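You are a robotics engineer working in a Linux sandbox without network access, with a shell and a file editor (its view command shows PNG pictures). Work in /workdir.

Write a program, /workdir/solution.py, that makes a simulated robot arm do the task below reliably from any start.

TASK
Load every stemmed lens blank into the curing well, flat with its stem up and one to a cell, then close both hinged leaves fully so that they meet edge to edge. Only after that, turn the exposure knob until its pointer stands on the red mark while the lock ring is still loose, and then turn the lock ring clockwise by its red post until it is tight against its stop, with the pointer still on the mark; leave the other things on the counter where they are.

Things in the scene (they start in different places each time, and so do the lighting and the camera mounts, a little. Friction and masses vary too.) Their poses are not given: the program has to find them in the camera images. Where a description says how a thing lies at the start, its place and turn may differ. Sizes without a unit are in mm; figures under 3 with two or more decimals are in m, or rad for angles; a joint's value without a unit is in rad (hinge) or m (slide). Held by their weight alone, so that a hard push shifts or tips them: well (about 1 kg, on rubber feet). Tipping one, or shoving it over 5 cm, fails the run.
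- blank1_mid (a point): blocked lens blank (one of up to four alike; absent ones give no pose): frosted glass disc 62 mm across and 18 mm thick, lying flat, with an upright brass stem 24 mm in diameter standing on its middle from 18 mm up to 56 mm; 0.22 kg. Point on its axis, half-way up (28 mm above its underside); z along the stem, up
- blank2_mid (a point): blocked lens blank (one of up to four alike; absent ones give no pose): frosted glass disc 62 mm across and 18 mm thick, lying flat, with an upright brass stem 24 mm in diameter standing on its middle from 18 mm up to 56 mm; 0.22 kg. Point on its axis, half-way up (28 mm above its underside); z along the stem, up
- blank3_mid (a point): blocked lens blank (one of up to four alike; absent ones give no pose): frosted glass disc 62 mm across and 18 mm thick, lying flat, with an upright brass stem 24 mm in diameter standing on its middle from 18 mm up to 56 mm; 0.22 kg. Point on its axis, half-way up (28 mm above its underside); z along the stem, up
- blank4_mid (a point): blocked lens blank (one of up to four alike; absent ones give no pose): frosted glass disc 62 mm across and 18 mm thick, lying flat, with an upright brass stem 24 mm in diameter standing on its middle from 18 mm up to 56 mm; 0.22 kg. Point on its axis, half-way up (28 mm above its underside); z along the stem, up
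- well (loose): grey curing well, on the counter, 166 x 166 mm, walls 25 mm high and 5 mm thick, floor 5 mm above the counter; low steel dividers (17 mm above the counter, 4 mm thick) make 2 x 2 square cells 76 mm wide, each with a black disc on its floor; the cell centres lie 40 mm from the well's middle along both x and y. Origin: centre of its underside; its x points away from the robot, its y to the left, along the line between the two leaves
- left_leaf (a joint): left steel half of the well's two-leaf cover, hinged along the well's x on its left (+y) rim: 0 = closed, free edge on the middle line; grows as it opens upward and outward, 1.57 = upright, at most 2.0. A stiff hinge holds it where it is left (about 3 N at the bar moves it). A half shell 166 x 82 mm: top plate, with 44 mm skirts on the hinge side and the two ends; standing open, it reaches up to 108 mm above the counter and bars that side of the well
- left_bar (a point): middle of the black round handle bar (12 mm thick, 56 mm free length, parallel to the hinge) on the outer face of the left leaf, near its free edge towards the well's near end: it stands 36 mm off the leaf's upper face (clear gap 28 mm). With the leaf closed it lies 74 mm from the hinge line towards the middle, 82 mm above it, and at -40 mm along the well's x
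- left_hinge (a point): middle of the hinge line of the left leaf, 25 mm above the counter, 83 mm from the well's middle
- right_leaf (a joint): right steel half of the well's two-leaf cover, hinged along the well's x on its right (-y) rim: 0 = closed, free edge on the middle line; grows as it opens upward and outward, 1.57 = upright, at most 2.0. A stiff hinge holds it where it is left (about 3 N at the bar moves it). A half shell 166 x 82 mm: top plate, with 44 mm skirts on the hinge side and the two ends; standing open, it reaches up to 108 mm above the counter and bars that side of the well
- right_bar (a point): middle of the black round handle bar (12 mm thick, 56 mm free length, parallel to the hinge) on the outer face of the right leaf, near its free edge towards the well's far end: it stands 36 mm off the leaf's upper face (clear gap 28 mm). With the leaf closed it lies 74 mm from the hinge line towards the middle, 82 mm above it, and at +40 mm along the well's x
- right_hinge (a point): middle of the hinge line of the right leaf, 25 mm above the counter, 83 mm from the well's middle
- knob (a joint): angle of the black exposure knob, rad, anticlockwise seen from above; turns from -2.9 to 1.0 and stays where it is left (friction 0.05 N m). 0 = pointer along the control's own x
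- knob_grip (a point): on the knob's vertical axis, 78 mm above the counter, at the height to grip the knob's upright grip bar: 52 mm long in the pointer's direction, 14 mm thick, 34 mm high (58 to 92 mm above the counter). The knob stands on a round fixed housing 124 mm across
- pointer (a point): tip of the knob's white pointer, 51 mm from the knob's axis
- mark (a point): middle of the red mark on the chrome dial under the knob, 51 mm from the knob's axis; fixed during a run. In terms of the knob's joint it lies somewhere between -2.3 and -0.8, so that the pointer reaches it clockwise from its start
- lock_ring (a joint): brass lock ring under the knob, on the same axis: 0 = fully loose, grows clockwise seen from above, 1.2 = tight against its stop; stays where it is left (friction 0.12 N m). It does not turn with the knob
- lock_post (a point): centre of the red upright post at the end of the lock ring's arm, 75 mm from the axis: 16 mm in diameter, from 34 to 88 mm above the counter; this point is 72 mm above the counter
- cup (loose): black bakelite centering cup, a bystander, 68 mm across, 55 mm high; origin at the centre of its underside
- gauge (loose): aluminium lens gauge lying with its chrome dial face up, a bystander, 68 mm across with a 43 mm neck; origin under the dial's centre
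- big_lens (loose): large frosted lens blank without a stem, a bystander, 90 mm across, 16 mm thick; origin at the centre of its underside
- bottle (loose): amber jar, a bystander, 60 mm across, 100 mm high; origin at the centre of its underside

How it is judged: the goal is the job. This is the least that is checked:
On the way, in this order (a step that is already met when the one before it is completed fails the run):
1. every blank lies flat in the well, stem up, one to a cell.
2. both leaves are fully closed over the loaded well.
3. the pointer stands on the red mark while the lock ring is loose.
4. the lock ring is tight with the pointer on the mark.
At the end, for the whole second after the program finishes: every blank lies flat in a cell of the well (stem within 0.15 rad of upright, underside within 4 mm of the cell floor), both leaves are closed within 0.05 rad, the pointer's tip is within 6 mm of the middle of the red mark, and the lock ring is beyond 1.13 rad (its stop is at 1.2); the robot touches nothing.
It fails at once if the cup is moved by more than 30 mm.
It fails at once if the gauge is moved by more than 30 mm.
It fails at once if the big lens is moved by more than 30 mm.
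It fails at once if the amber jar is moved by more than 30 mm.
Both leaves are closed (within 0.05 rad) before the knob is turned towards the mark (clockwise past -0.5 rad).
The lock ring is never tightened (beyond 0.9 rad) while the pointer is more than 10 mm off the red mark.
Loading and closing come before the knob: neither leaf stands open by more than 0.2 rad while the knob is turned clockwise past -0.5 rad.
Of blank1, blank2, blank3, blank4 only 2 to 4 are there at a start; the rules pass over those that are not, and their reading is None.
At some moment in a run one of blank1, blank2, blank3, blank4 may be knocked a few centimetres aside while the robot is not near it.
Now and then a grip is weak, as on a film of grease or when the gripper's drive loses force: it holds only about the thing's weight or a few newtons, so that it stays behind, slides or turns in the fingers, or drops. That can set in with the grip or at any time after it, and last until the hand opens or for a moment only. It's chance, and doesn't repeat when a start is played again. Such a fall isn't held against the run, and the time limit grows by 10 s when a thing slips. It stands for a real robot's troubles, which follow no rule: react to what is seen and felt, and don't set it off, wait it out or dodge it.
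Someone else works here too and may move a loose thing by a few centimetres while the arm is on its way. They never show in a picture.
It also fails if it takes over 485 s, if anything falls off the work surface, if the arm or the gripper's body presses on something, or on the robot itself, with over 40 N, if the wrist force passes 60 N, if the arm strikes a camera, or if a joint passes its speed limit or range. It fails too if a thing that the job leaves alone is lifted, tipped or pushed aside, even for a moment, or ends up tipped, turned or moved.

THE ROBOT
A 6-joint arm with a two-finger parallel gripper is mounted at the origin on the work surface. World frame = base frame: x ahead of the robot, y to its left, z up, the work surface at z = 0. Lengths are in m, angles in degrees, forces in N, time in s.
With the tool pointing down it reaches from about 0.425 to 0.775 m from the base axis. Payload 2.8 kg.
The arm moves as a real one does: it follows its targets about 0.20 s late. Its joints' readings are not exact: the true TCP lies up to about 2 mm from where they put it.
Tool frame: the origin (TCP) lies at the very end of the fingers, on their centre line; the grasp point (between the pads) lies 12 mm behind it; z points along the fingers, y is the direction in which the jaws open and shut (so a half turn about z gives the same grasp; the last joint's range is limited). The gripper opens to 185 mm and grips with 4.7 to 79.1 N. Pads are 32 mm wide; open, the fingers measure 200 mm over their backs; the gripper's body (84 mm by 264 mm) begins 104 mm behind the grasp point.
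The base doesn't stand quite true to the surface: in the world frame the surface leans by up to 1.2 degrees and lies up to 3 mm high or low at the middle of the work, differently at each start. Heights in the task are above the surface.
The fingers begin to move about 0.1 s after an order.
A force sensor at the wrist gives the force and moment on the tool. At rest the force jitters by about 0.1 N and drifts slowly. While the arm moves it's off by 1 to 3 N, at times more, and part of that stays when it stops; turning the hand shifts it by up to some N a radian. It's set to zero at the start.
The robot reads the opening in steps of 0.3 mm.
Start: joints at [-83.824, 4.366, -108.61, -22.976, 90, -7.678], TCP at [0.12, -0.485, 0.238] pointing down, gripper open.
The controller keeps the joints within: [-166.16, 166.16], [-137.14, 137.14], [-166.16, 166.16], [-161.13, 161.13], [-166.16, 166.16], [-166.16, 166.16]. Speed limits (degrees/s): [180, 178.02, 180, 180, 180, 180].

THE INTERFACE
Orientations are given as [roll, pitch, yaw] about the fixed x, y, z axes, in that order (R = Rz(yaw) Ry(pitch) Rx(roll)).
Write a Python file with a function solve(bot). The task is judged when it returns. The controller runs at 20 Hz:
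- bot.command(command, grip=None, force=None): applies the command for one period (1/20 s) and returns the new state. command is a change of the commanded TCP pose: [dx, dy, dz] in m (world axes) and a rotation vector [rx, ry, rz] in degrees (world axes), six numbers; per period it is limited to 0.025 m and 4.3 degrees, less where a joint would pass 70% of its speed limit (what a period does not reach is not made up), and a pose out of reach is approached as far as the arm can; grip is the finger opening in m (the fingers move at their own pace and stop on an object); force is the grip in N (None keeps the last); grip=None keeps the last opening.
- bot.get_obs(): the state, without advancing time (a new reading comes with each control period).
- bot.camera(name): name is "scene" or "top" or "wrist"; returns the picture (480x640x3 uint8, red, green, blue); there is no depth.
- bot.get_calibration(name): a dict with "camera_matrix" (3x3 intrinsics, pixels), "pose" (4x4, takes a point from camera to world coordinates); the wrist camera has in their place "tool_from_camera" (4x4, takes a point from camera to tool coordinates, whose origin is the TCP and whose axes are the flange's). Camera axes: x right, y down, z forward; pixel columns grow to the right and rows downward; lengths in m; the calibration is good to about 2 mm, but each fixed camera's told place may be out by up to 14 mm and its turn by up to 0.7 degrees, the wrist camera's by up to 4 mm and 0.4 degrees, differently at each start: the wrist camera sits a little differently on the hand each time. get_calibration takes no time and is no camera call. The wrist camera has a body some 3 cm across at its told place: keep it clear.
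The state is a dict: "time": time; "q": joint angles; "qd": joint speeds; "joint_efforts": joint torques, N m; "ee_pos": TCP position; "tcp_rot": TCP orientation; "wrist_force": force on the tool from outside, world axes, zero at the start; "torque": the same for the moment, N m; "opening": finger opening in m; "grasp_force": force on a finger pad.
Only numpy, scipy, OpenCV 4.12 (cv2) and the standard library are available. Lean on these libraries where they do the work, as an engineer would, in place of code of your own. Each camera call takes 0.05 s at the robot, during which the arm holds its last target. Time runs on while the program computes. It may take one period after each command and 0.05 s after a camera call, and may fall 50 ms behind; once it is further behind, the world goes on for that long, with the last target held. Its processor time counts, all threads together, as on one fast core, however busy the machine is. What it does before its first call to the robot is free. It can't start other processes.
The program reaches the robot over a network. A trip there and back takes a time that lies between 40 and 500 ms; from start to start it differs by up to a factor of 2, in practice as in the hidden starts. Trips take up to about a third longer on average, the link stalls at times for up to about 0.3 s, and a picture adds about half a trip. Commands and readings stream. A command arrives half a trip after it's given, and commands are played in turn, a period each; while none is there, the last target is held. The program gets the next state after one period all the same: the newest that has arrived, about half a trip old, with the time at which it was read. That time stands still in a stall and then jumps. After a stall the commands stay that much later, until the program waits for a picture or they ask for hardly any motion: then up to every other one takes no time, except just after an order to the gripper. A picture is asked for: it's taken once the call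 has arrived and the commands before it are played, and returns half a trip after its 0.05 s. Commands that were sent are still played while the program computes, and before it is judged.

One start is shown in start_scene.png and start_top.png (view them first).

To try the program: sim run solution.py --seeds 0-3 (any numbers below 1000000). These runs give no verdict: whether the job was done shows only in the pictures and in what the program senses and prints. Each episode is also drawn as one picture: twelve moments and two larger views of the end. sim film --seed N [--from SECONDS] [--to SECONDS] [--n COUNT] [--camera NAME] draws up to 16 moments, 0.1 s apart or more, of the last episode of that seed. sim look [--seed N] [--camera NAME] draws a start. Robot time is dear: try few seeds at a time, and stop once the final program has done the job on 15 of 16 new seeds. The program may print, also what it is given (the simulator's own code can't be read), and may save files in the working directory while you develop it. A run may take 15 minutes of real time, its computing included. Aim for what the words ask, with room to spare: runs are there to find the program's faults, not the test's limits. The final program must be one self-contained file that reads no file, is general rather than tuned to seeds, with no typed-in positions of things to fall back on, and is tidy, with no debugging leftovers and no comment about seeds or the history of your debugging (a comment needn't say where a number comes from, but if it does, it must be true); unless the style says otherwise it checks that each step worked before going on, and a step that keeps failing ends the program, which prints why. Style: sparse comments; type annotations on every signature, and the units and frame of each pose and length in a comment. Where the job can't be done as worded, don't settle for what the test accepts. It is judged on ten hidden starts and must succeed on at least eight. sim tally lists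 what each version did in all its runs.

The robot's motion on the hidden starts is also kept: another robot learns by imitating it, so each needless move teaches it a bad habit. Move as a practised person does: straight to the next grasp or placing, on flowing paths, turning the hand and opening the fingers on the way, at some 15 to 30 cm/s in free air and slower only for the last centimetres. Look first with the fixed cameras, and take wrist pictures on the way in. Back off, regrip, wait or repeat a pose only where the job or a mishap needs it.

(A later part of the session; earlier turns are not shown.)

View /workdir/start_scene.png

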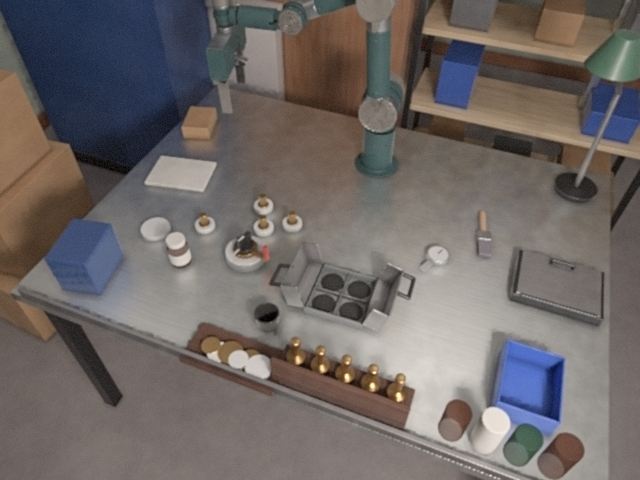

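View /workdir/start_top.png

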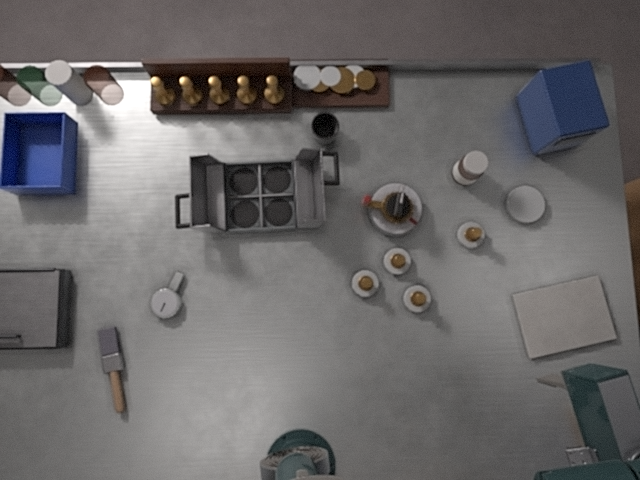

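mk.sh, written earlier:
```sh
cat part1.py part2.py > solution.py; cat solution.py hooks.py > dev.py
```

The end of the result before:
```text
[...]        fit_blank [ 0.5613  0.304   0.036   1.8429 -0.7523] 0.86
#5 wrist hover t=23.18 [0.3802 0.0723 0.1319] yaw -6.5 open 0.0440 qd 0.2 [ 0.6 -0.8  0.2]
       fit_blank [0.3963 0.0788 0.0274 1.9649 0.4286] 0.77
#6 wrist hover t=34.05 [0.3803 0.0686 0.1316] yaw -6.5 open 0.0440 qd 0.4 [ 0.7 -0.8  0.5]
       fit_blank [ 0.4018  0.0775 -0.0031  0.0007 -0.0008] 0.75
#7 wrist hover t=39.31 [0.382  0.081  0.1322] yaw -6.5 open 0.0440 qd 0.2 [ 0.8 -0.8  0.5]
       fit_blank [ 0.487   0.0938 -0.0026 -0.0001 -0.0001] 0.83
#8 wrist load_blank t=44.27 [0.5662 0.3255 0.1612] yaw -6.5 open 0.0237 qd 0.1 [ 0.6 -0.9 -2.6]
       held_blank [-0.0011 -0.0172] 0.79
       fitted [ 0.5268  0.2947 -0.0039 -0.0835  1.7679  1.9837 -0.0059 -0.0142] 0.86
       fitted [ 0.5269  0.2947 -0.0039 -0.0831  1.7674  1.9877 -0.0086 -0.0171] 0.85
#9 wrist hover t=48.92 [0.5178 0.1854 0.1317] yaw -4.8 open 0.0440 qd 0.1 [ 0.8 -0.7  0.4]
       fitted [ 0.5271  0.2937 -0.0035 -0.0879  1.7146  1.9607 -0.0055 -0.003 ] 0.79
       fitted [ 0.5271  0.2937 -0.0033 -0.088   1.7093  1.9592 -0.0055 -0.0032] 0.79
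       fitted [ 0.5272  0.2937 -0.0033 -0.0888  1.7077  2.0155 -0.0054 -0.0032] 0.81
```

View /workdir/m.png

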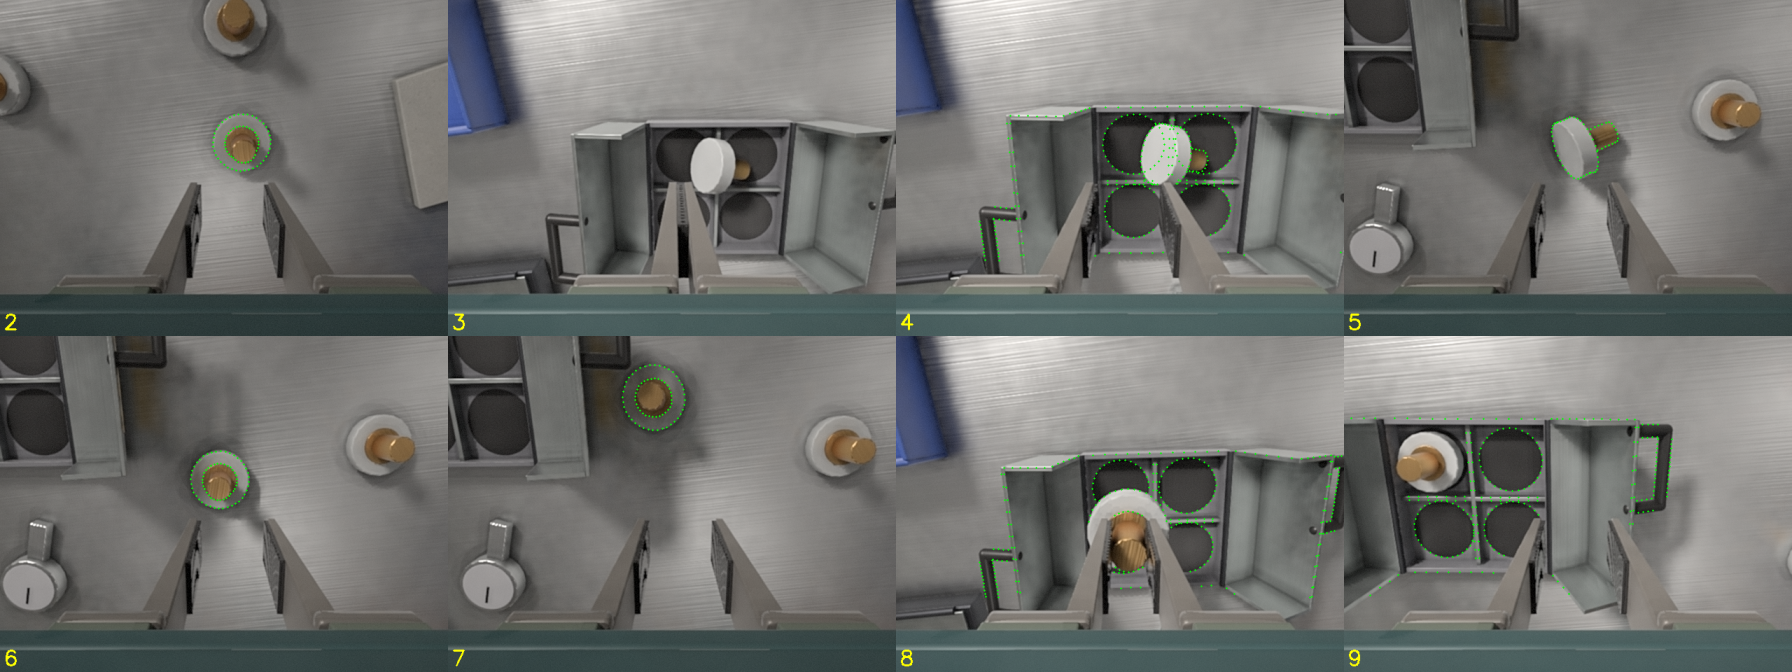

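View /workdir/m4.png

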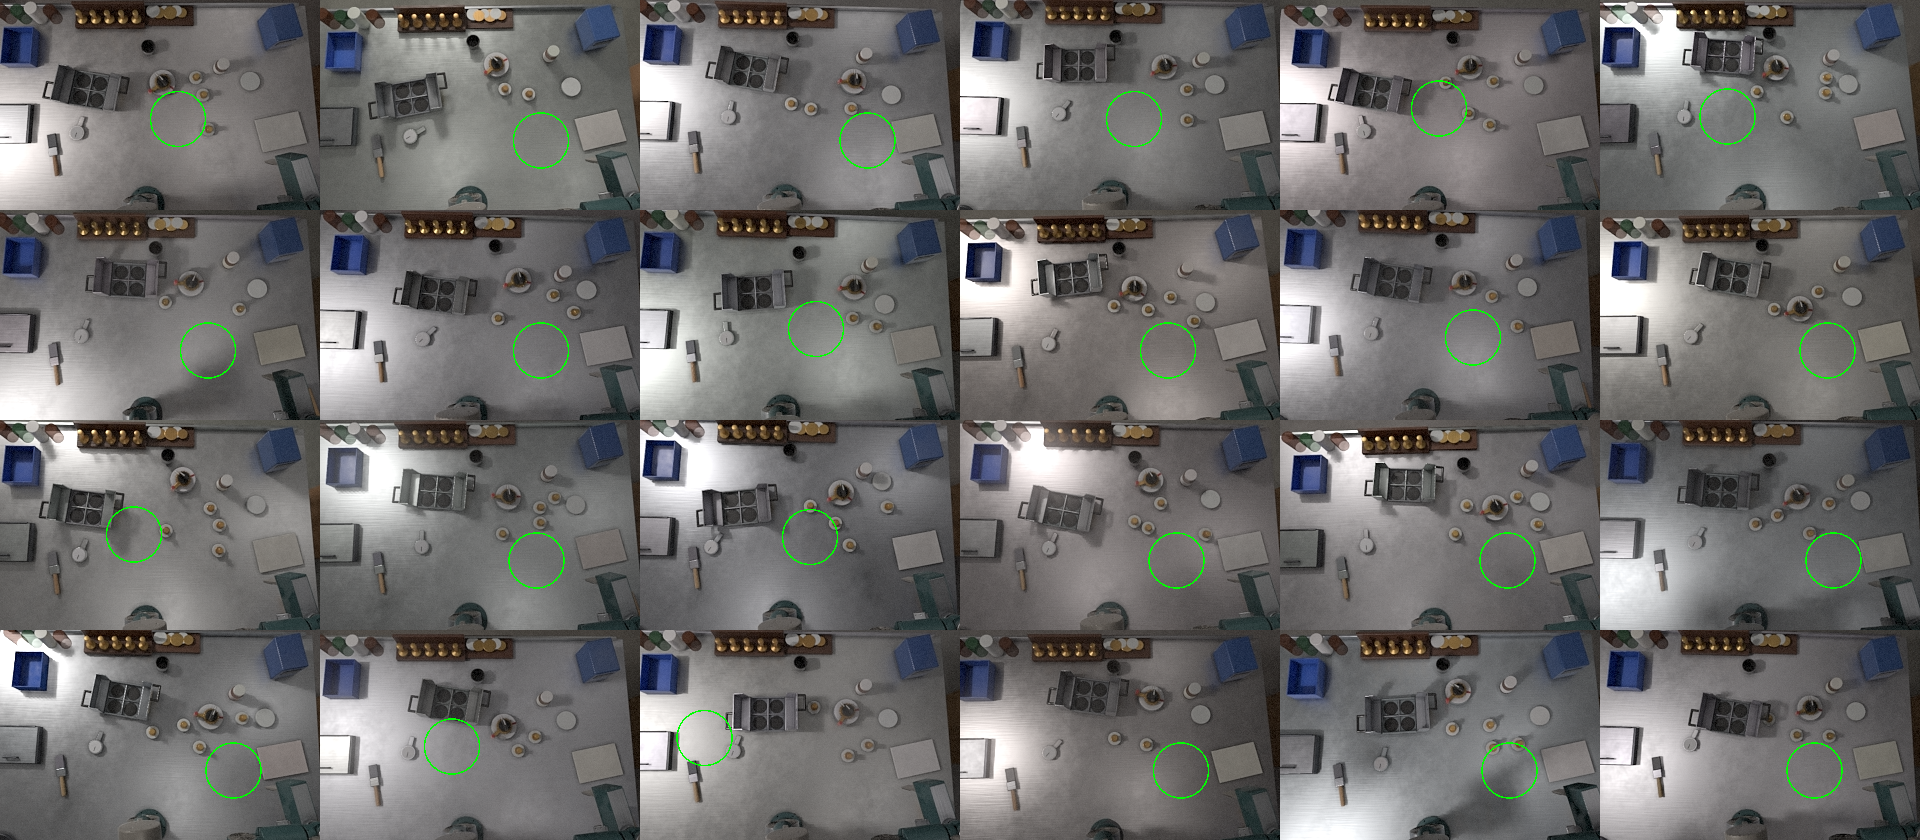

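```bash
cd /workdir; python3 - <<'E'
from ed import F
f=F('part1.py')
i=f.s.index('def find_clearing');f.s=f.s[:i]+'''def find_clearing(view: View, well: Well, control: Control) -> Array:
    """A world point (m) on bare counter with room for a tilted hand, from a picture of the whole counter."""
    points = np.array([radius * heading(angle) for radius in (0.42, 0.46, 0.5) for angle in np.arange(-1.1, 1.1, 0.03)])
    bare = np.uint8(np.linalg.norm(view.directions[GREY], axis=2) < 0.6)
    room = cv2.distanceTransform(bare, cv2.DIST_L2, 3)[view.indices(view.project(points))] * view.eye[2] / view.matrix[0, 0]
    tall = np.vstack([apply(well.leaf_pose(side), Well.SHELL) for side in (LEFT, RIGHT)]
                     + [well.bar(LEFT), well.bar(RIGHT), cylinder_points(control.pose(0), POST_ARM, 0, POST_H)])
    headroom = np.linalg.norm(points[:, None, :2] - tall[:, :2], axis=2).min(axis=1)
    return points[np.minimum(room - 0.07, headroom - 0.19).argmax()]
'''
f.save()
f=F('part2.py')
f.rep("find_clearing(view)","find_clearing(view, self.well, self.control)")
f.rep("    def stand_up",'''    def fingers_fit(self, grasp: Array, opening: float) -> bool:
        """Whether fingers at this opening (m) clear the leaves, the knob's unit and the stems at a hand pose."""
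        sides = [side * (opening / 2 + 0.009) for side in (LEFT, RIGHT)]
        points = grasp[:3] + hand_turn(grasp).apply(list(product((-0.016, 0, 0.016), sides, (0, -0.03, -0.06))))
        for side in (LEFT, RIGHT):
            local = apply(np.linalg.inv(self.well.leaf_pose(side)), points)
            if np.all((local > Well.SHELL[0]) & (local < Well.SHELL[-1]), axis=1).any():
                return False
        posts = [(self.control, DIAL_R), *((self.well.cell(index), FLANGE_R) for index in self.filled)]
        return all(gap(point, centre) > radius for point in points for centre, radius in posts)

    def stand_up''')
f.rep('''        self.arm.grip(DISC_OPENING, STEM_FORCE)
        if self.descend''','''        if not self.fingers_fit(grasp, DISC_OPENING):
            raise Failure("a toppled blank lies where the fingers cannot reach round it")
        self.arm.grip(DISC_OPENING, STEM_FORCE)
        if self.descend''')
f.rep("self.count + 2 * TRIES","self.count + 3 * TRIES")
f.save()
f=F('t11.py');f.rep("p=find_clearing(v)","p=find_clearing(v,find_well(v),find_control(v,Counter()))");f.save()
E
sh mk.sh; python3 t11.py | tail -1; cp m2.png m4.png; cp dev.py dev2.py; cat >> dev2.py <<'E'
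PLAN={('blank',0):(25,1,.0255),('blank',1):(lambda p:p[1]>.005,4,.026),('blank',3):(lambda p:p[1]>-.07,4,.026),('bar',1):(10,40,.07),('light',1):(10,60,.05)}
E
sim run dev2.py --seeds 13 | tee last.txt; python3 show.py $(grep -o 'data/r_.*pkl' last.txt)
```

View /workdir/m.png

```text
[ 0.1905 -0.3743] 3;[ 0.2644 -0.3264] 2;[ 0.2126 -0.3622] 3;[ 0.1905 -0.3743] 2;[ 0.1905 -0.3743] 4;[ 0.2234 -0.3557] 4;[ 0.2544 -0.3342] 2;[ 0.2339 -0.3488] 3;[ 0.2339 -0.3488] 2;[ 0.2126 -0.3622] 4;[ 0.2234 -0.3557] 2;[ 0.2087 -0.41  ] 2;[ 0.3969 -0.2325] 4;[ 0.2234 -0.3557] 4;[ 0.1905 -0.3743] 4;[ 0.2126 -0.3622] 4;[ 0.1905 -0.3743] 4;[ 0.2126 -0.3622] 4;[ 0.1905 -0.3743] 4;[ 0.2017 -0.3684] 2;[ 0.1905 -0.3743] 3;[ 0.2544 -0.3342] 2;[ 0.1905 -0.3743] 4;[ 0.2234 -0.3557] 3;[ 0.1905 -0.3743] 3;[ 0.2339 -0.3488] 4;[ 0.2234 -0.3557] 4;[ 0.2339 -0.3488] 3;[ 0.1905 -0.3743] 4;[ 0.1905 -0.3743] 3;[ 0.2017 -0.3684] 4;[ 0.2234 -0.3557] 4;[ 0.2834 -0.3099] 2;[ 0.1905 -0.3743] 4;[ 0.1905 -0.3743] 4;[ 0.1905 -0.3743] 4;[ 0.2339 -0.3488] 2;[ 0.1905 -0.3743] 4;[ 0.1905 -0.3743] 3;[ 0.1905 -0.3743] 3;[ 0.1905 -0.3743] 4;[ 0.1905 -0.3743] 2;seed 13: ran (25.02 s, 0.82 s of it while the program computed)
  peaks (forces smoothed over 0.04 s; joint_speed as a share of its limit): {'wrist_N': 6.58, 'joint_speed': 0.43}; upsets: ['blank1 was moved 32 mm at 3.4 s']
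  printed:
    inject blank 0
    inject blank 1
    a blank slipped out of the fingers
    a blank lies on its side
    stopped: a toppled blank lies where the fingers cannot reach round it
    data/r_42981.pkl
seed 13 drawn, picture: /workdir/pics/film_22_13.png
1 run
#0 wrist __init__ t=0.55 [ 0.1197 -0.4854  0.2382] yaw -76.2 open 0.1847 qd 0.1 [ 0.  0. -0.]
       calibrate_wrist [-0.0002  0.003  -0.0027  0.0019] 1.00
#1 top __init__ t=1.38 [ 0.1197 -0.4853  0.2382] yaw -76.1 open 0.1847 qd 0.2 [-0.1  0.2  0.1]
#2 wrist hover t=4.94 [ 0.4374 -0.326   0.1358] yaw -4.8 open 0.0440 qd 0.2 [ 1.1 -2.1 -0.2]
       fit_blank [ 0.4285 -0.364  -0.0039  0.0006 -0.0002] 0.71
#3 wrist load_blank t=10.93 [0.6587 0.2077 0.1653] yaw -4.8 open 0.0231 qd 0.2 [ 1.3 -2.  -2. ]
       held_blank [ 0.0183 -0.0622] 0.59
       fitted [ 0.6026  0.1618 -0.0017 -0.0817  1.8511  1.9382 -0.0012  0.0025] 0.80
       fitted [ 0.6025  0.1618 -0.002  -0.0806  1.8496  1.8423 -0.0027  0.0048] 0.85
#4 wrist hover t=16.03 [ 0.3875 -0.1445  0.1325] yaw -4.6 open 0.0440 qd 0.2 [ 1.4 -2.  -0. ]
       fit_blank [ 0.3949 -0.157  -0.0026  0.0017  0.0015] 0.75
#5 wrist load_blank t=21.16 [0.5658 0.2046 0.1636] yaw -4.6 open 0.0003 qd 0.2 [ 1.4 -2.2 -0.2]
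#6 wrist hover t=22.98 [0.5462 0.2064 0.134 ] yaw -4.6 open 0.0440 qd 0.4 [ 1.5 -2.  -0. ]
       fitted [ 0.6014  0.1607 -0.0016 -0.083   1.8598  1.8342  0.0044 -0.0004] 0.77
       fitted [ 0.6014  0.1607 -0.0016 -0.0829  1.8615  1.8278  0.0056 -0.0002] 0.76
       fit_blank [ 0.5748  0.2008  0.0349 -1.3777 -0.7864] 0.62
```

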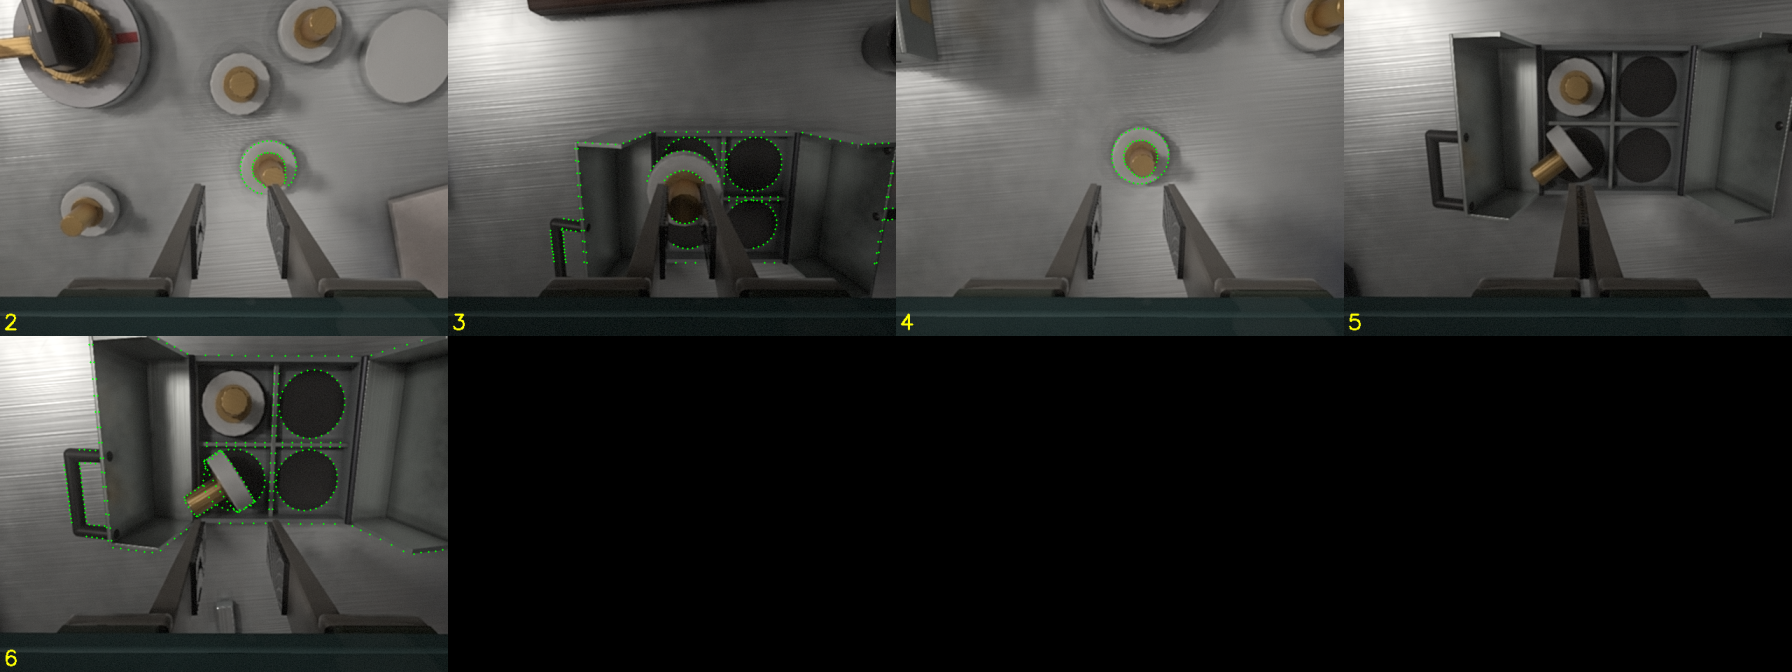

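```bash
cd /workdir; python3 - <<'E'
from ed import F
f=F('part2.py')
f.rep("list(product((-0.016, 0, 0.016), sides, (0, -0.03, -0.06)))","list(product(np.linspace(-0.016, 0.016, 9), sides,\n                                                                np.linspace(0, -0.08, 9)))")
f.between("            local = apply(np.linalg.inv(self.well.leaf_pose","                return False",'''            x, y, z = apply(np.linalg.inv(self.well.leaf_pose(side)), points).T
            within = (np.abs(x) < WELL_HALF + 0.002) & (0 < y) & (y < LEAF_W) & (0 < z) & (z < LEAF_H + 0.002)
            hollow = (np.abs(x) < WELL_HALF - 0.005) & (z < LEAF_H - 0.005)
            if np.any(within & ~hollow):
''')
f.rep("        height = self.counter.height(self.clearing) + disc_height(tilt_of(blank) - 2 * abs(pitch)) + 0.003\n","""        raised = max(0.0, self.well.values[2] + WALL_H + 0.005 - grasp[2]) if self.well.covers(middle) else 0.0
        grasp[2] += raised
        height = self.counter.height(self.clearing) + disc_height(tilt_of(blank) - 2 * abs(pitch)) + raised + 0.003
""")
f.save()
E
sh mk.sh; cp dev.py dev2.py; cat >> dev2.py <<'E'
PLAN={('blank',1):(lambda p:p[1]>.005,4,.026),('blank',3):(lambda p:p[1]>-.06,4,.026),('bar',1):(10,40,.07),('light',1):(10,60,.05)}
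E
sim run dev2.py --seeds 13 | tee last.txt; python3 show.py $(grep -o 'data/r_.*pkl' last.txt) 3
```

View /workdir/m.png

```text
seed 13: ran (124.97 s, 4.5 s of it while the program computed)
  peaks (forces smoothed over 0.04 s; joint_speed as a share of its limit): {'wrist_N': 54.23, 'joint_speed': 0.44}; upsets: ['blank1 was moved 32 mm at 3.4 s', 'blank1 knocked at 50.0 s']
  printed:
    inject blank 1
    a blank slipped out of the fingers
    a blank lies on its side
    a blank lies on its side
    inject blank 3
    a blank slipped out of the fingers
    inject bar 1
    the leaves do not meet yet
    inject light 1
    the lock ring is not tight yet
    done: 4 blanks loaded, leaves closed, pointer on the mark, ring tight
    data/r_42981.pkl
seed 13 drawn, picture: /workdir/pics/film_23_13.png
1 run
#0 wrist __init__ t=0.55 [ 0.1197 -0.4854  0.2382] yaw -76.2 open 0.1847 qd 0.1 [ 0.  0. -0.]
       calibrate_wrist [-0.0002  0.003  -0.0027  0.0019] 1.00
#1 top __init__ t=1.38 [ 0.1197 -0.4853  0.2382] yaw -76.1 open 0.1847 qd 0.2 [-0.1  0.2  0.1]
#2 wrist hover t=4.96 [ 0.4374 -0.326   0.1358] yaw -4.8 open 0.0440 qd 0.2 [ 1.2 -2.1  0.1]
       fit_blank [ 0.4283 -0.3641 -0.0049  0.0007 -0.0002] 0.73
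#3 wrist load_blank t=10.99 [0.6588 0.2077 0.1654] yaw -4.8 open 0.0237 qd 0.3 [ 1.4 -2.2 -2. ]
       held_blank [-0.0024 -0.0518] 0.70
       fitted [ 0.6023  0.1614 -0.0019 -0.081   1.8554  1.8358  0.002   0.005 ] 0.84
       fitted [ 0.6023  0.1614 -0.0019 -0.0811  1.8539  1.8311  0.0004  0.0052] 0.85
#4 wrist hover t=16.20 [ 0.3875 -0.1445  0.132 ] yaw -4.6 open 0.0440 qd 0.2 [ 1.4 -2.1 -0.3]
       fit_blank [ 0.3947 -0.157  -0.0032  0.0015  0.0015] 0.73
#5 wrist load_blank t=21.33 [0.5656 0.2042 0.1637] yaw -4.6 open 0.0003 qd 0.1 [ 1.4 -2.1 -0.2]
#6 wrist hover t=23.07 [0.5461 0.2059 0.1341] yaw -4.7 open 0.0440 qd 0.4 [ 1.6 -1.9 -0.2]
       fitted [ 0.6014  0.1607 -0.0014 -0.0827  1.8653  1.8117  0.0061  0.001 ] 0.76
       fitted [ 0.6014  0.1607 -0.0014 -0.0827  1.8663  1.8031  0.0075  0.0025] 0.76
       fit_blank [ 0.5826  0.1948  0.0373 -0.6965 -1.4805] 0.60
#7 wrist hover t=25.73 [0.4955 0.2099 0.133 ] yaw -4.7 open 0.0440 qd 0.2 [ 1.6 -2.2 -0.1]
       fitted [ 0.6017  0.1611 -0.0005 -0.0832  1.8696  1.8406  0.0057  0.0009] 0.82
       fitted [ 0.6016  0.1611 -0.0005 -0.0833  1.8699  1.8511  0.0065  0.0015] 0.82
       fit_blank [ 0.5809  0.1953  0.0389 -0.7141 -1.4283] 0.67
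#8 wrist hover t=36.51 [ 0.2139 -0.347   0.1308] yaw -4.8 open 0.0440 qd 0.3 [ 1.5 -2.1 -0.3]
       fit_blank [ 0.2169 -0.3145  0.024   0.8904 -1.2767] 0.75
#9 wrist hover t=46.97 [ 0.211  -0.3494  0.1309] yaw -4.7 open 0.0440 qd 0.3 [ 1.3 -2.4  0.1]
       fit_blank [ 0.2387 -0.346  -0.0054  0.0007  0.0015] 0.81
#10 wrist load_blank t=53.05 [0.5648 0.2041 0.1639] yaw -4.8 open 0.0237 qd 0.2 [ 1.  -2.1 -2.5]
       held_blank [-0.0003 -0.0201] 0.61
       fitted [ 0.6024  0.1613 -0.0011 -0.0808  1.8566  1.8347  0.0044  0.0029] 0.82
       fitted [ 0.6024  0.1613 -0.0011 -0.0814  1.8555  1.8296  0.0042  0.0065] 0.83
#11 wrist hover t=58.67 [ 0.5112 -0.3276  0.1313] yaw -4.6 open 0.0440 qd 0.2 [ 1.1 -2.3 -0.1]
       fit_blank [ 0.5189 -0.3409 -0.0055  0.0007  0.0023] 0.71
#12 wrist load_blank t=64.15 [0.6389 0.1177 0.1636] yaw -4.7 open 0.0003 qd 0.1 [ 1.3 -2.4 -0. ]
#13 wrist hover t=65.97 [0.619  0.1194 0.1328] yaw -4.7 open 0.0440 qd 0.2 [ 1.2 -2.2 -0. ]
       fitted [ 0.6015  0.1606 -0.0022 -0.0834  1.8568  1.8402  0.0057  0.0045] 0.71
       fitted [ 0.6014  0.1606 -0.0023 -0.0835  1.8569  1.8416  0.0056  0.006 ] 0.72
       fit_blank [0.6364 0.139  0.0048 0.001  0.0002] 0.33
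       fit_blank [0.6366 0.142  0.0086 0.2684 0.0089] 0.77
#14 wrist load_blank t=70.31 [0.6378 0.1175 0.164 ] yaw -4.8 open 0.0265 qd 0.2 [ 1.1 -2.1 -2.4]
       held_blank [0.0034 0.0071] 0.31
       fitted [ 0.6028  0.1601 -0.0009 -0.0821  1.8557  1.8522  0.004   0.0016] 0.71
       fitted [ 0.6028  0.1601 -0.0008 -0.0816  1.853   1.8565  0.0018  0.0027] 0.71
#15 wrist hover t=75.81 [ 0.5579 -0.4014  0.1305] yaw -4.6 open 0.0440 qd 0.2 [ 1.  -2.  -0.1]
       fit_blank [ 0.5654 -0.4144 -0.0077  0.0014  0.0013] 0.68
#16 wrist load_blank t=81.54 [0.5595 0.1231 0.1634] yaw -4.7 open 0.0237 qd 0.1 [ 1.1 -2.2 -2. ]
       held_blank [-0.0012 -0.0427] 0.67
       fitted [ 0.602   0.1615 -0.001  -0.0809  1.8532  1.8457  0.005   0.0032] 0.82
       fitted [ 0.602   0.1616 -0.001  -0.0808  1.8507  1.8481  0.0033  0.0041] 0.81
#17 wrist hover t=85.70 [0.5931 0.0519 0.1329] yaw -4.6 open 0.0440 qd 0.1 [ 1.2 -2.2 -0.1]
       fitted [ 0.6019  0.1599 -0.0014 -0.0828  1.8662  1.8311  0.0082  0.0009] 0.82
       fitted [ 0.6019  0.16   -0.0015 -0.0827  1.8703  1.8325  0.0082  0.0008] 0.82
       fitted [ 0.6019  0.16   -0.0015 -0.0829  1.8715  1.8318  0.0082  0.0008] 0.82
       fit_blank [0.5584 0.1228 0.0033 0.0023 0.0008] 0.74
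       fit_blank [0.6397 0.1221 0.0036 0.0002 0.    ] 0.62
       fit_blank [ 0.5665  0.2017  0.0037 -0.0028 -0.0003] 0.79
       fit_blank [ 0.6454  0.2024  0.0042 -0.0018  0.0013] 0.84
#18 wrist hover t=92.42 [0.5513 0.2745 0.1347] yaw -4.8 open 0.0399 qd 0.3 [ 1.3 -2.3  0.2]
       fitted [ 0.6027  0.1622 -0.0012 -0.0756  1.8644 -0.0014  0.008   0.0015] 0.65
       fitted [ 0.6027  0.1621 -0.0012 -0.0762  1.8648 -0.0017  0.0079  0.0019] 0.66
       fitted [ 0.6026  0.1622 -0.0012 -0.0763  1.8644 -0.0017  0.0079  0.0018] 0.65
       fitted [ 0.6026  0.1622 -0.0012 -0.0761  1.8641 -0.0015  0.0079  0.0018] 0.65
#19 wrist leaves_meet t=97.72 [0.5626 0.1648 0.0802] yaw -4.4 open 0.0399 qd 0.2 [ 2.2  2.5 -4.4]
       fitted [ 0.6013  0.1617 -0.0025 -0.0811  0.0793 -0.0091  0.0071  0.0017] 0.64
#20 wrist hover t=100.31 [0.5504 0.2761 0.1348] yaw -4.7 open 0.0399 qd 0.3 [ 1.1 -2.1 -0. ]
       fitted [ 0.6021  0.1608 -0.0016 -0.078   0.0954 -0.0173  0.0081  0.001 ] 0.52
       fitted [ 0.602   0.1602 -0.002  -0.0805  0.1002 -0.0201  0.0079  0.0009] 0.50
       fitted [ 0.602   0.1605 -0.0019 -0.0788  0.0976 -0.018   0.008   0.001 ] 0.51
       fitted [ 0.602   0.1605 -0.0019 -0.0785  0.0982 -0.018   0.0079  0.001 ] 0.51
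#21 wrist leaves_meet t=103.81 [0.5621 0.1633 0.0797] yaw -4.6 open 0.0399 qd 0.1 [ 1.3 -2.2 -0.2]
       fitted [ 0.601   0.1612 -0.0024 -0.0826  0.007  -0.0102  0.0077  0.0013] 0.56
#22 wrist hover t=107.31 [ 0.5581 -0.1796  0.131 ] yaw 6.6 open 0.0399 qd 0.1 [ 1.6 -2.2 -0.1]
       find_axis [ 0.5703 -0.1876 -0.0055] 0.65
       fit_control [ 0.5703 -0.1877 -0.0061  0.1284 -1.5656  1.5913  0.0024 -0.0005] 0.69
#23 wrist set_knob t=111.74 [ 0.5703 -0.1882  0.0618] yaw -89.7 open 0.0399 qd 0.2 [ 0.6  0.6 -0.1]
       find_axis [ 0.5706 -0.1859 -0.0053] 0.61
       fit_control [ 0.5704 -0.186  -0.0056 -1.551  -1.562   1.5913 -0.0028  0.0052] 0.64
#24 wrist tighten_ring t=115.72 [ 0.6257 -0.1367  0.0619] yaw -137.7 open 0.0499 qd 0.4 [ 1.3  4.7 -1.4]
       find_axis [ 0.5726 -0.1883 -0.0041] 0.72
       fit_control [ 0.5724 -0.1883 -0.0042 -1.5646 -1.5599  1.0147  0.0027  0.0062] 0.70
#25 wrist tighten_ring t=121.83 [ 0.6391 -0.1567  0.0594] yaw -159.8 open 0.0256 qd 0.1 [-9.9 10.2  8.9]
       find_axis [ 0.5717 -0.1868 -0.0057] 0.69
       fit_control [ 0.5715 -0.1867 -0.0058 -1.5618 -1.5532  0.5012  0.0054  0.0088] 0.64
```

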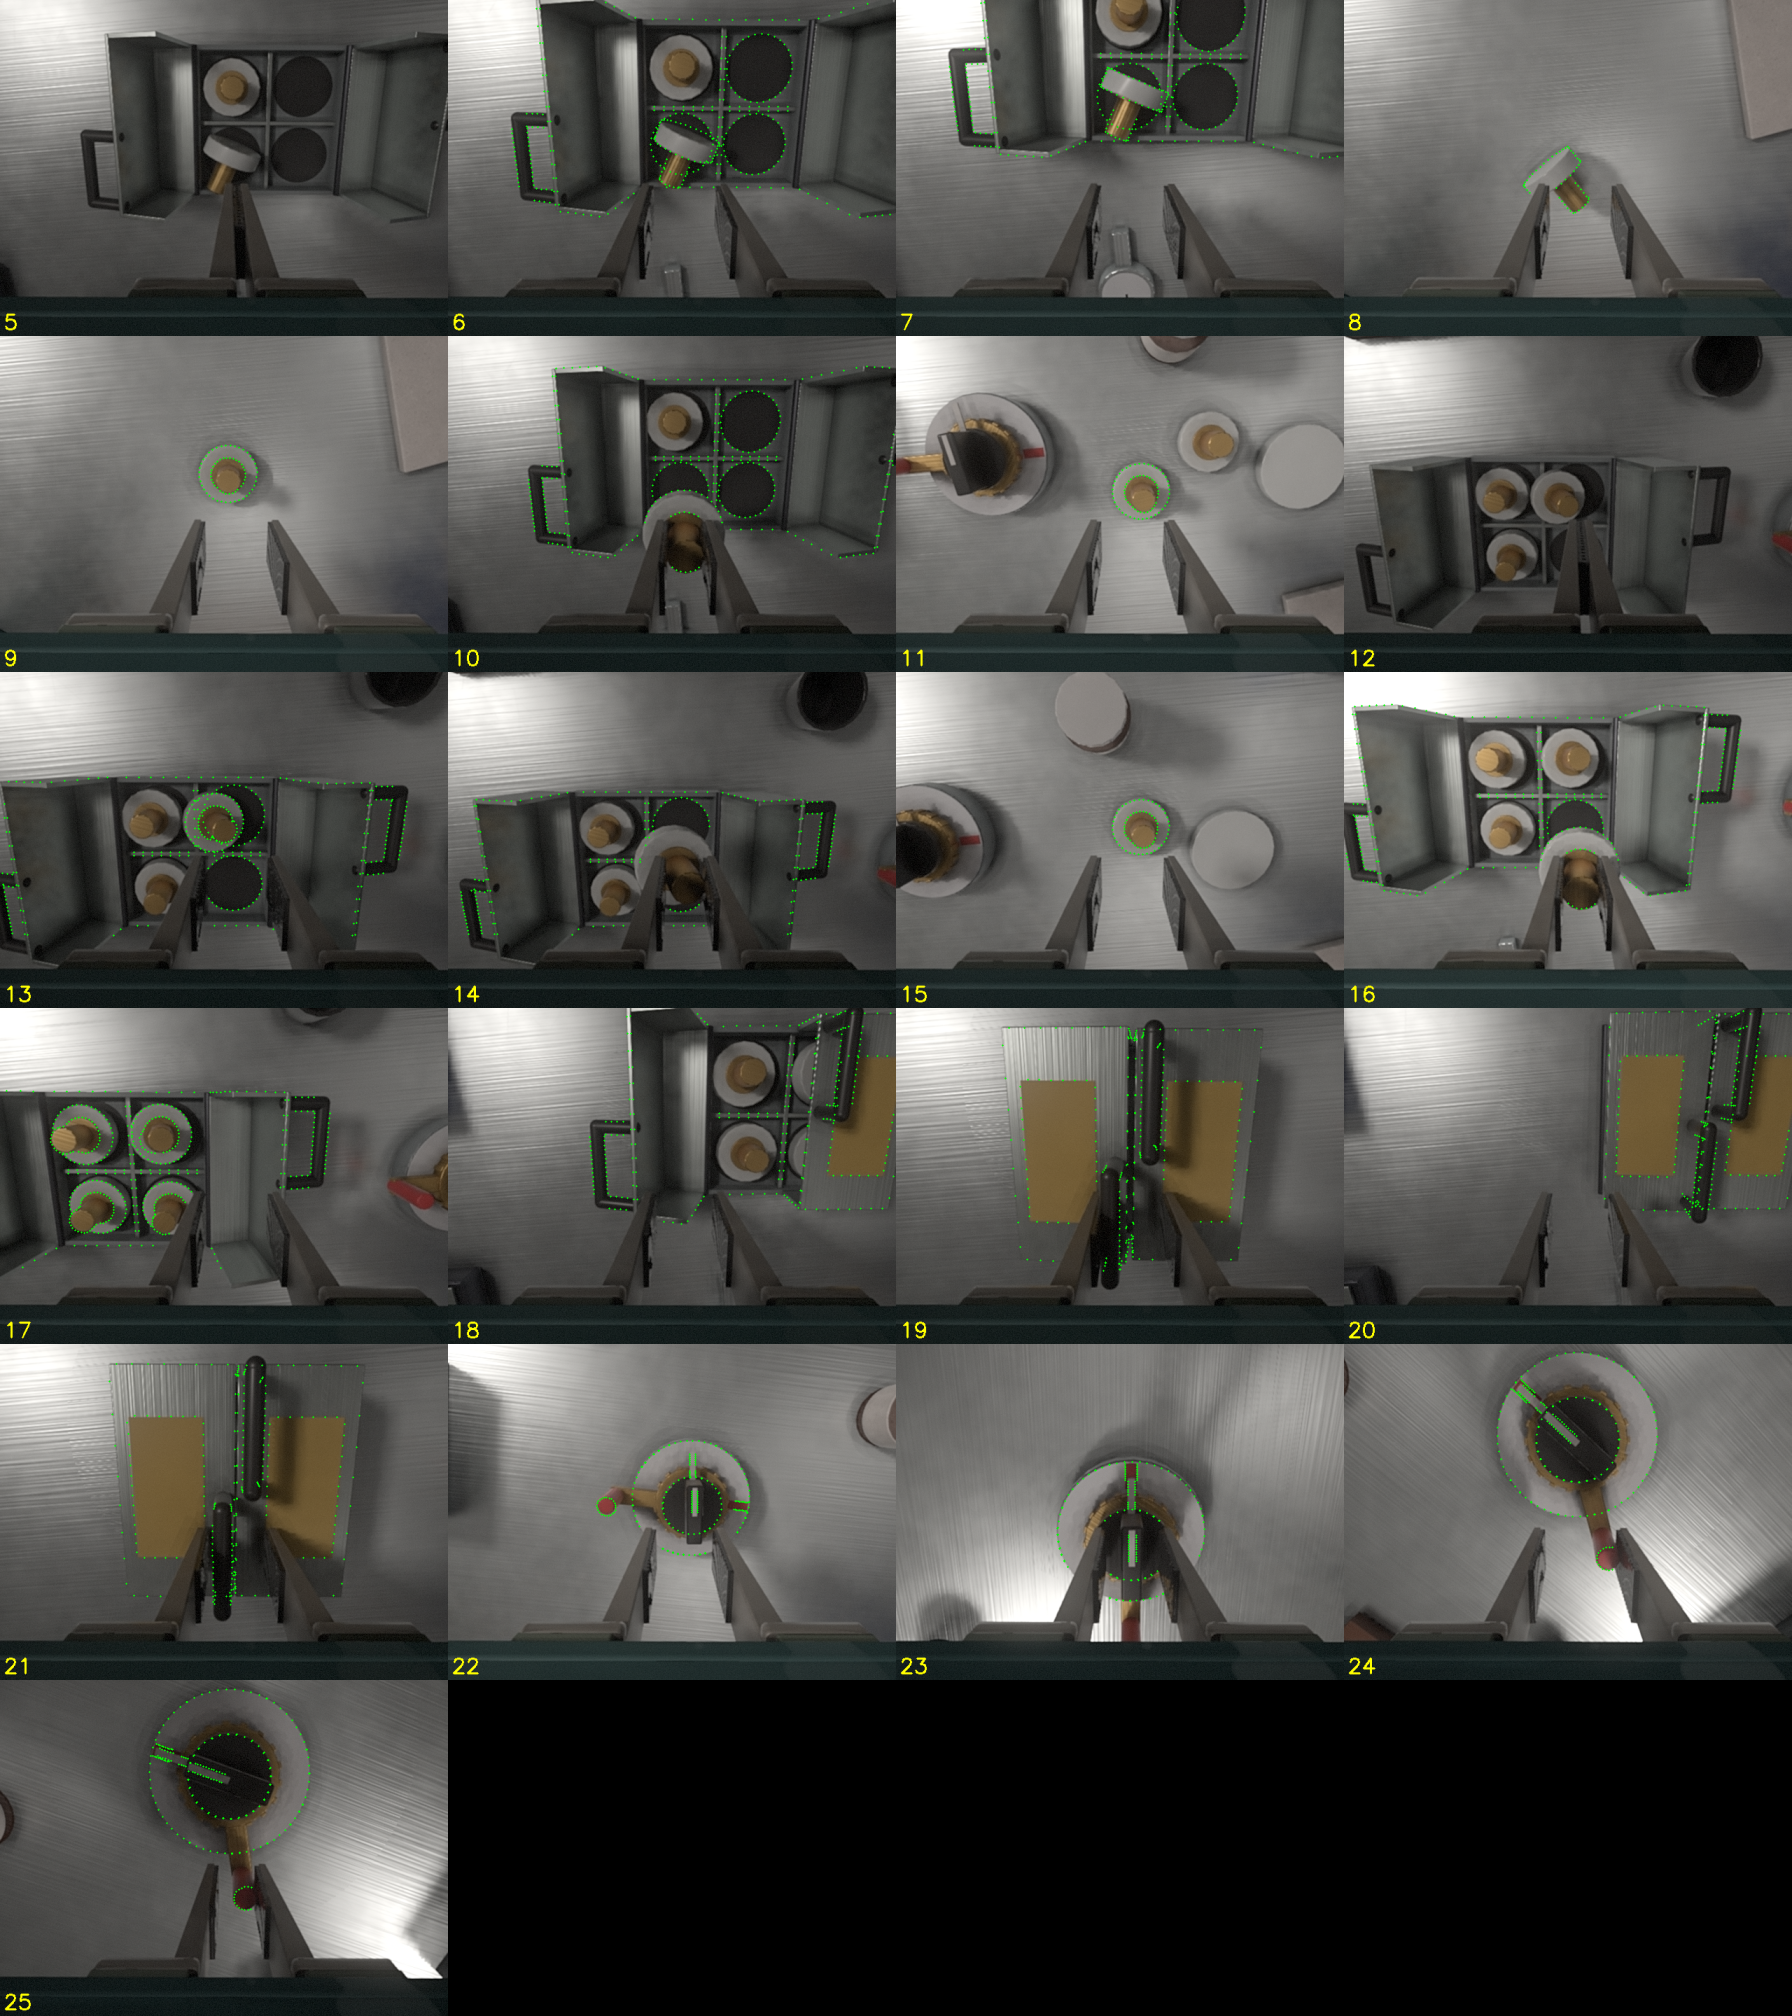

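```bash
cd /workdir; python3 - <<'E'
import pickle,numpy as np
np.set_printoptions(precision=4,suppress=True,linewidth=200)
R=pickle.load(open('data/r_42981.pkl','rb'))
for c,k,o,w in R['log']:
    if np.linalg.norm(o['wrist_force'])>19: print(round(o['time'],2),w,o['ee_pos'],o['tcp_rot'].round(0),o['opening'],o['wrist_force'].round(1))
E
```

```text
33.36 grip [ 0.2338 -0.3487  0.0291] [-180.   -0.   34.] 0.061464 [-0.3  4.7 24.6]
33.41 grip [ 0.2348 -0.3507  0.0291] [180.   0.  34.] 0.061464 [ 0.6  2.1 26.7]
33.46 stand_up [ 0.2353 -0.3518  0.029 ] [179.   0.  34.] 0.061464 [ 0.1  3.  30.5]
33.51 stand_up [ 0.2356 -0.3525  0.029 ] [179.   0.  34.] 0.061464 [ 0.1  3.4 31.3]
33.54 stand_up [ 0.2358 -0.3528  0.029 ] [179.   0.  34.] 0.061464 [ 0.1  3.2 31.6]
33.61 stand_up [ 0.2359 -0.3532  0.029 ] [179.   0.  34.] 0.061776 [ 1.9  0.1 27.2]
43.44 grip [ 0.2297 -0.3521  0.0113] [-180.   40.   34.] 0.061464 [ 3.4 17.3 27.8]
43.49 stand_up [ 0.2298 -0.3521  0.0111] [180.  40.  34.] 0.061464 [ 1.2 24.9 41.3]
43.53 stand_up [ 0.2298 -0.3521  0.0111] [180.  40.  34.] 0.061464 [ 0.1 24.6 42.4]
43.59 stand_up [ 0.2299 -0.3521  0.0111] [180.  40.  34.] 0.061464 [-1.  26.  44.8]
43.64 stand_up [ 0.2299 -0.3521  0.011 ] [180.  40.  34.] 0.061776 [-1.7 26.  45.9]
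43.67 stand_up [ 0.2299 -0.3521  0.011 ] [180.  40.  34.] 0.061776 [-1.7 27.  47. ]
43.73 stand_up [ 0.2305 -0.3527  0.0115] [180.  40.  34.] 0.064896 [10.5  0.5 25. ]
43.79 stand_up [ 0.2313 -0.3536  0.0121] [179.  40.  34.] 0.070824 [ 11.1 -11.2  11.7]
43.84 stand_up [ 0.2315 -0.3538  0.012 ] [179.  40.  34.] 0.072696 [ 12.5 -11.8  12.8]
43.89 stand_up [ 0.2316 -0.354   0.0121] [179.  40.  34.] 0.073632 [ 12.3 -12.1  13. ]
43.93 stand_up [ 0.2316 -0.354   0.0121] [179.  40.  34.] 0.073632 [ 12.4 -12.4  12.7]
43.98 stand_up [ 0.2316 -0.3541  0.0121] [179.  40.  34.] 0.073944 [ 12.3 -12.4  12.5]
44.03 stand_up [ 0.2316 -0.354   0.0121] [179.  40.  34.] 0.073944 [ 12.3 -12.5  12.3]
44.08 stand_up [ 0.2316 -0.354   0.0121] [179.  40.  34.] 0.073944 [ 12.3 -12.6  12.5]
44.13 stand_up [ 0.2316 -0.3541  0.0121] [179.  40.  34.] 0.073944 [ 12.4 -12.5  12.3]
44.17 stand_up [ 0.2316 -0.3541  0.0121] [179.  40.  34.] 0.073944 [ 12.4 -12.6  12.3]
```

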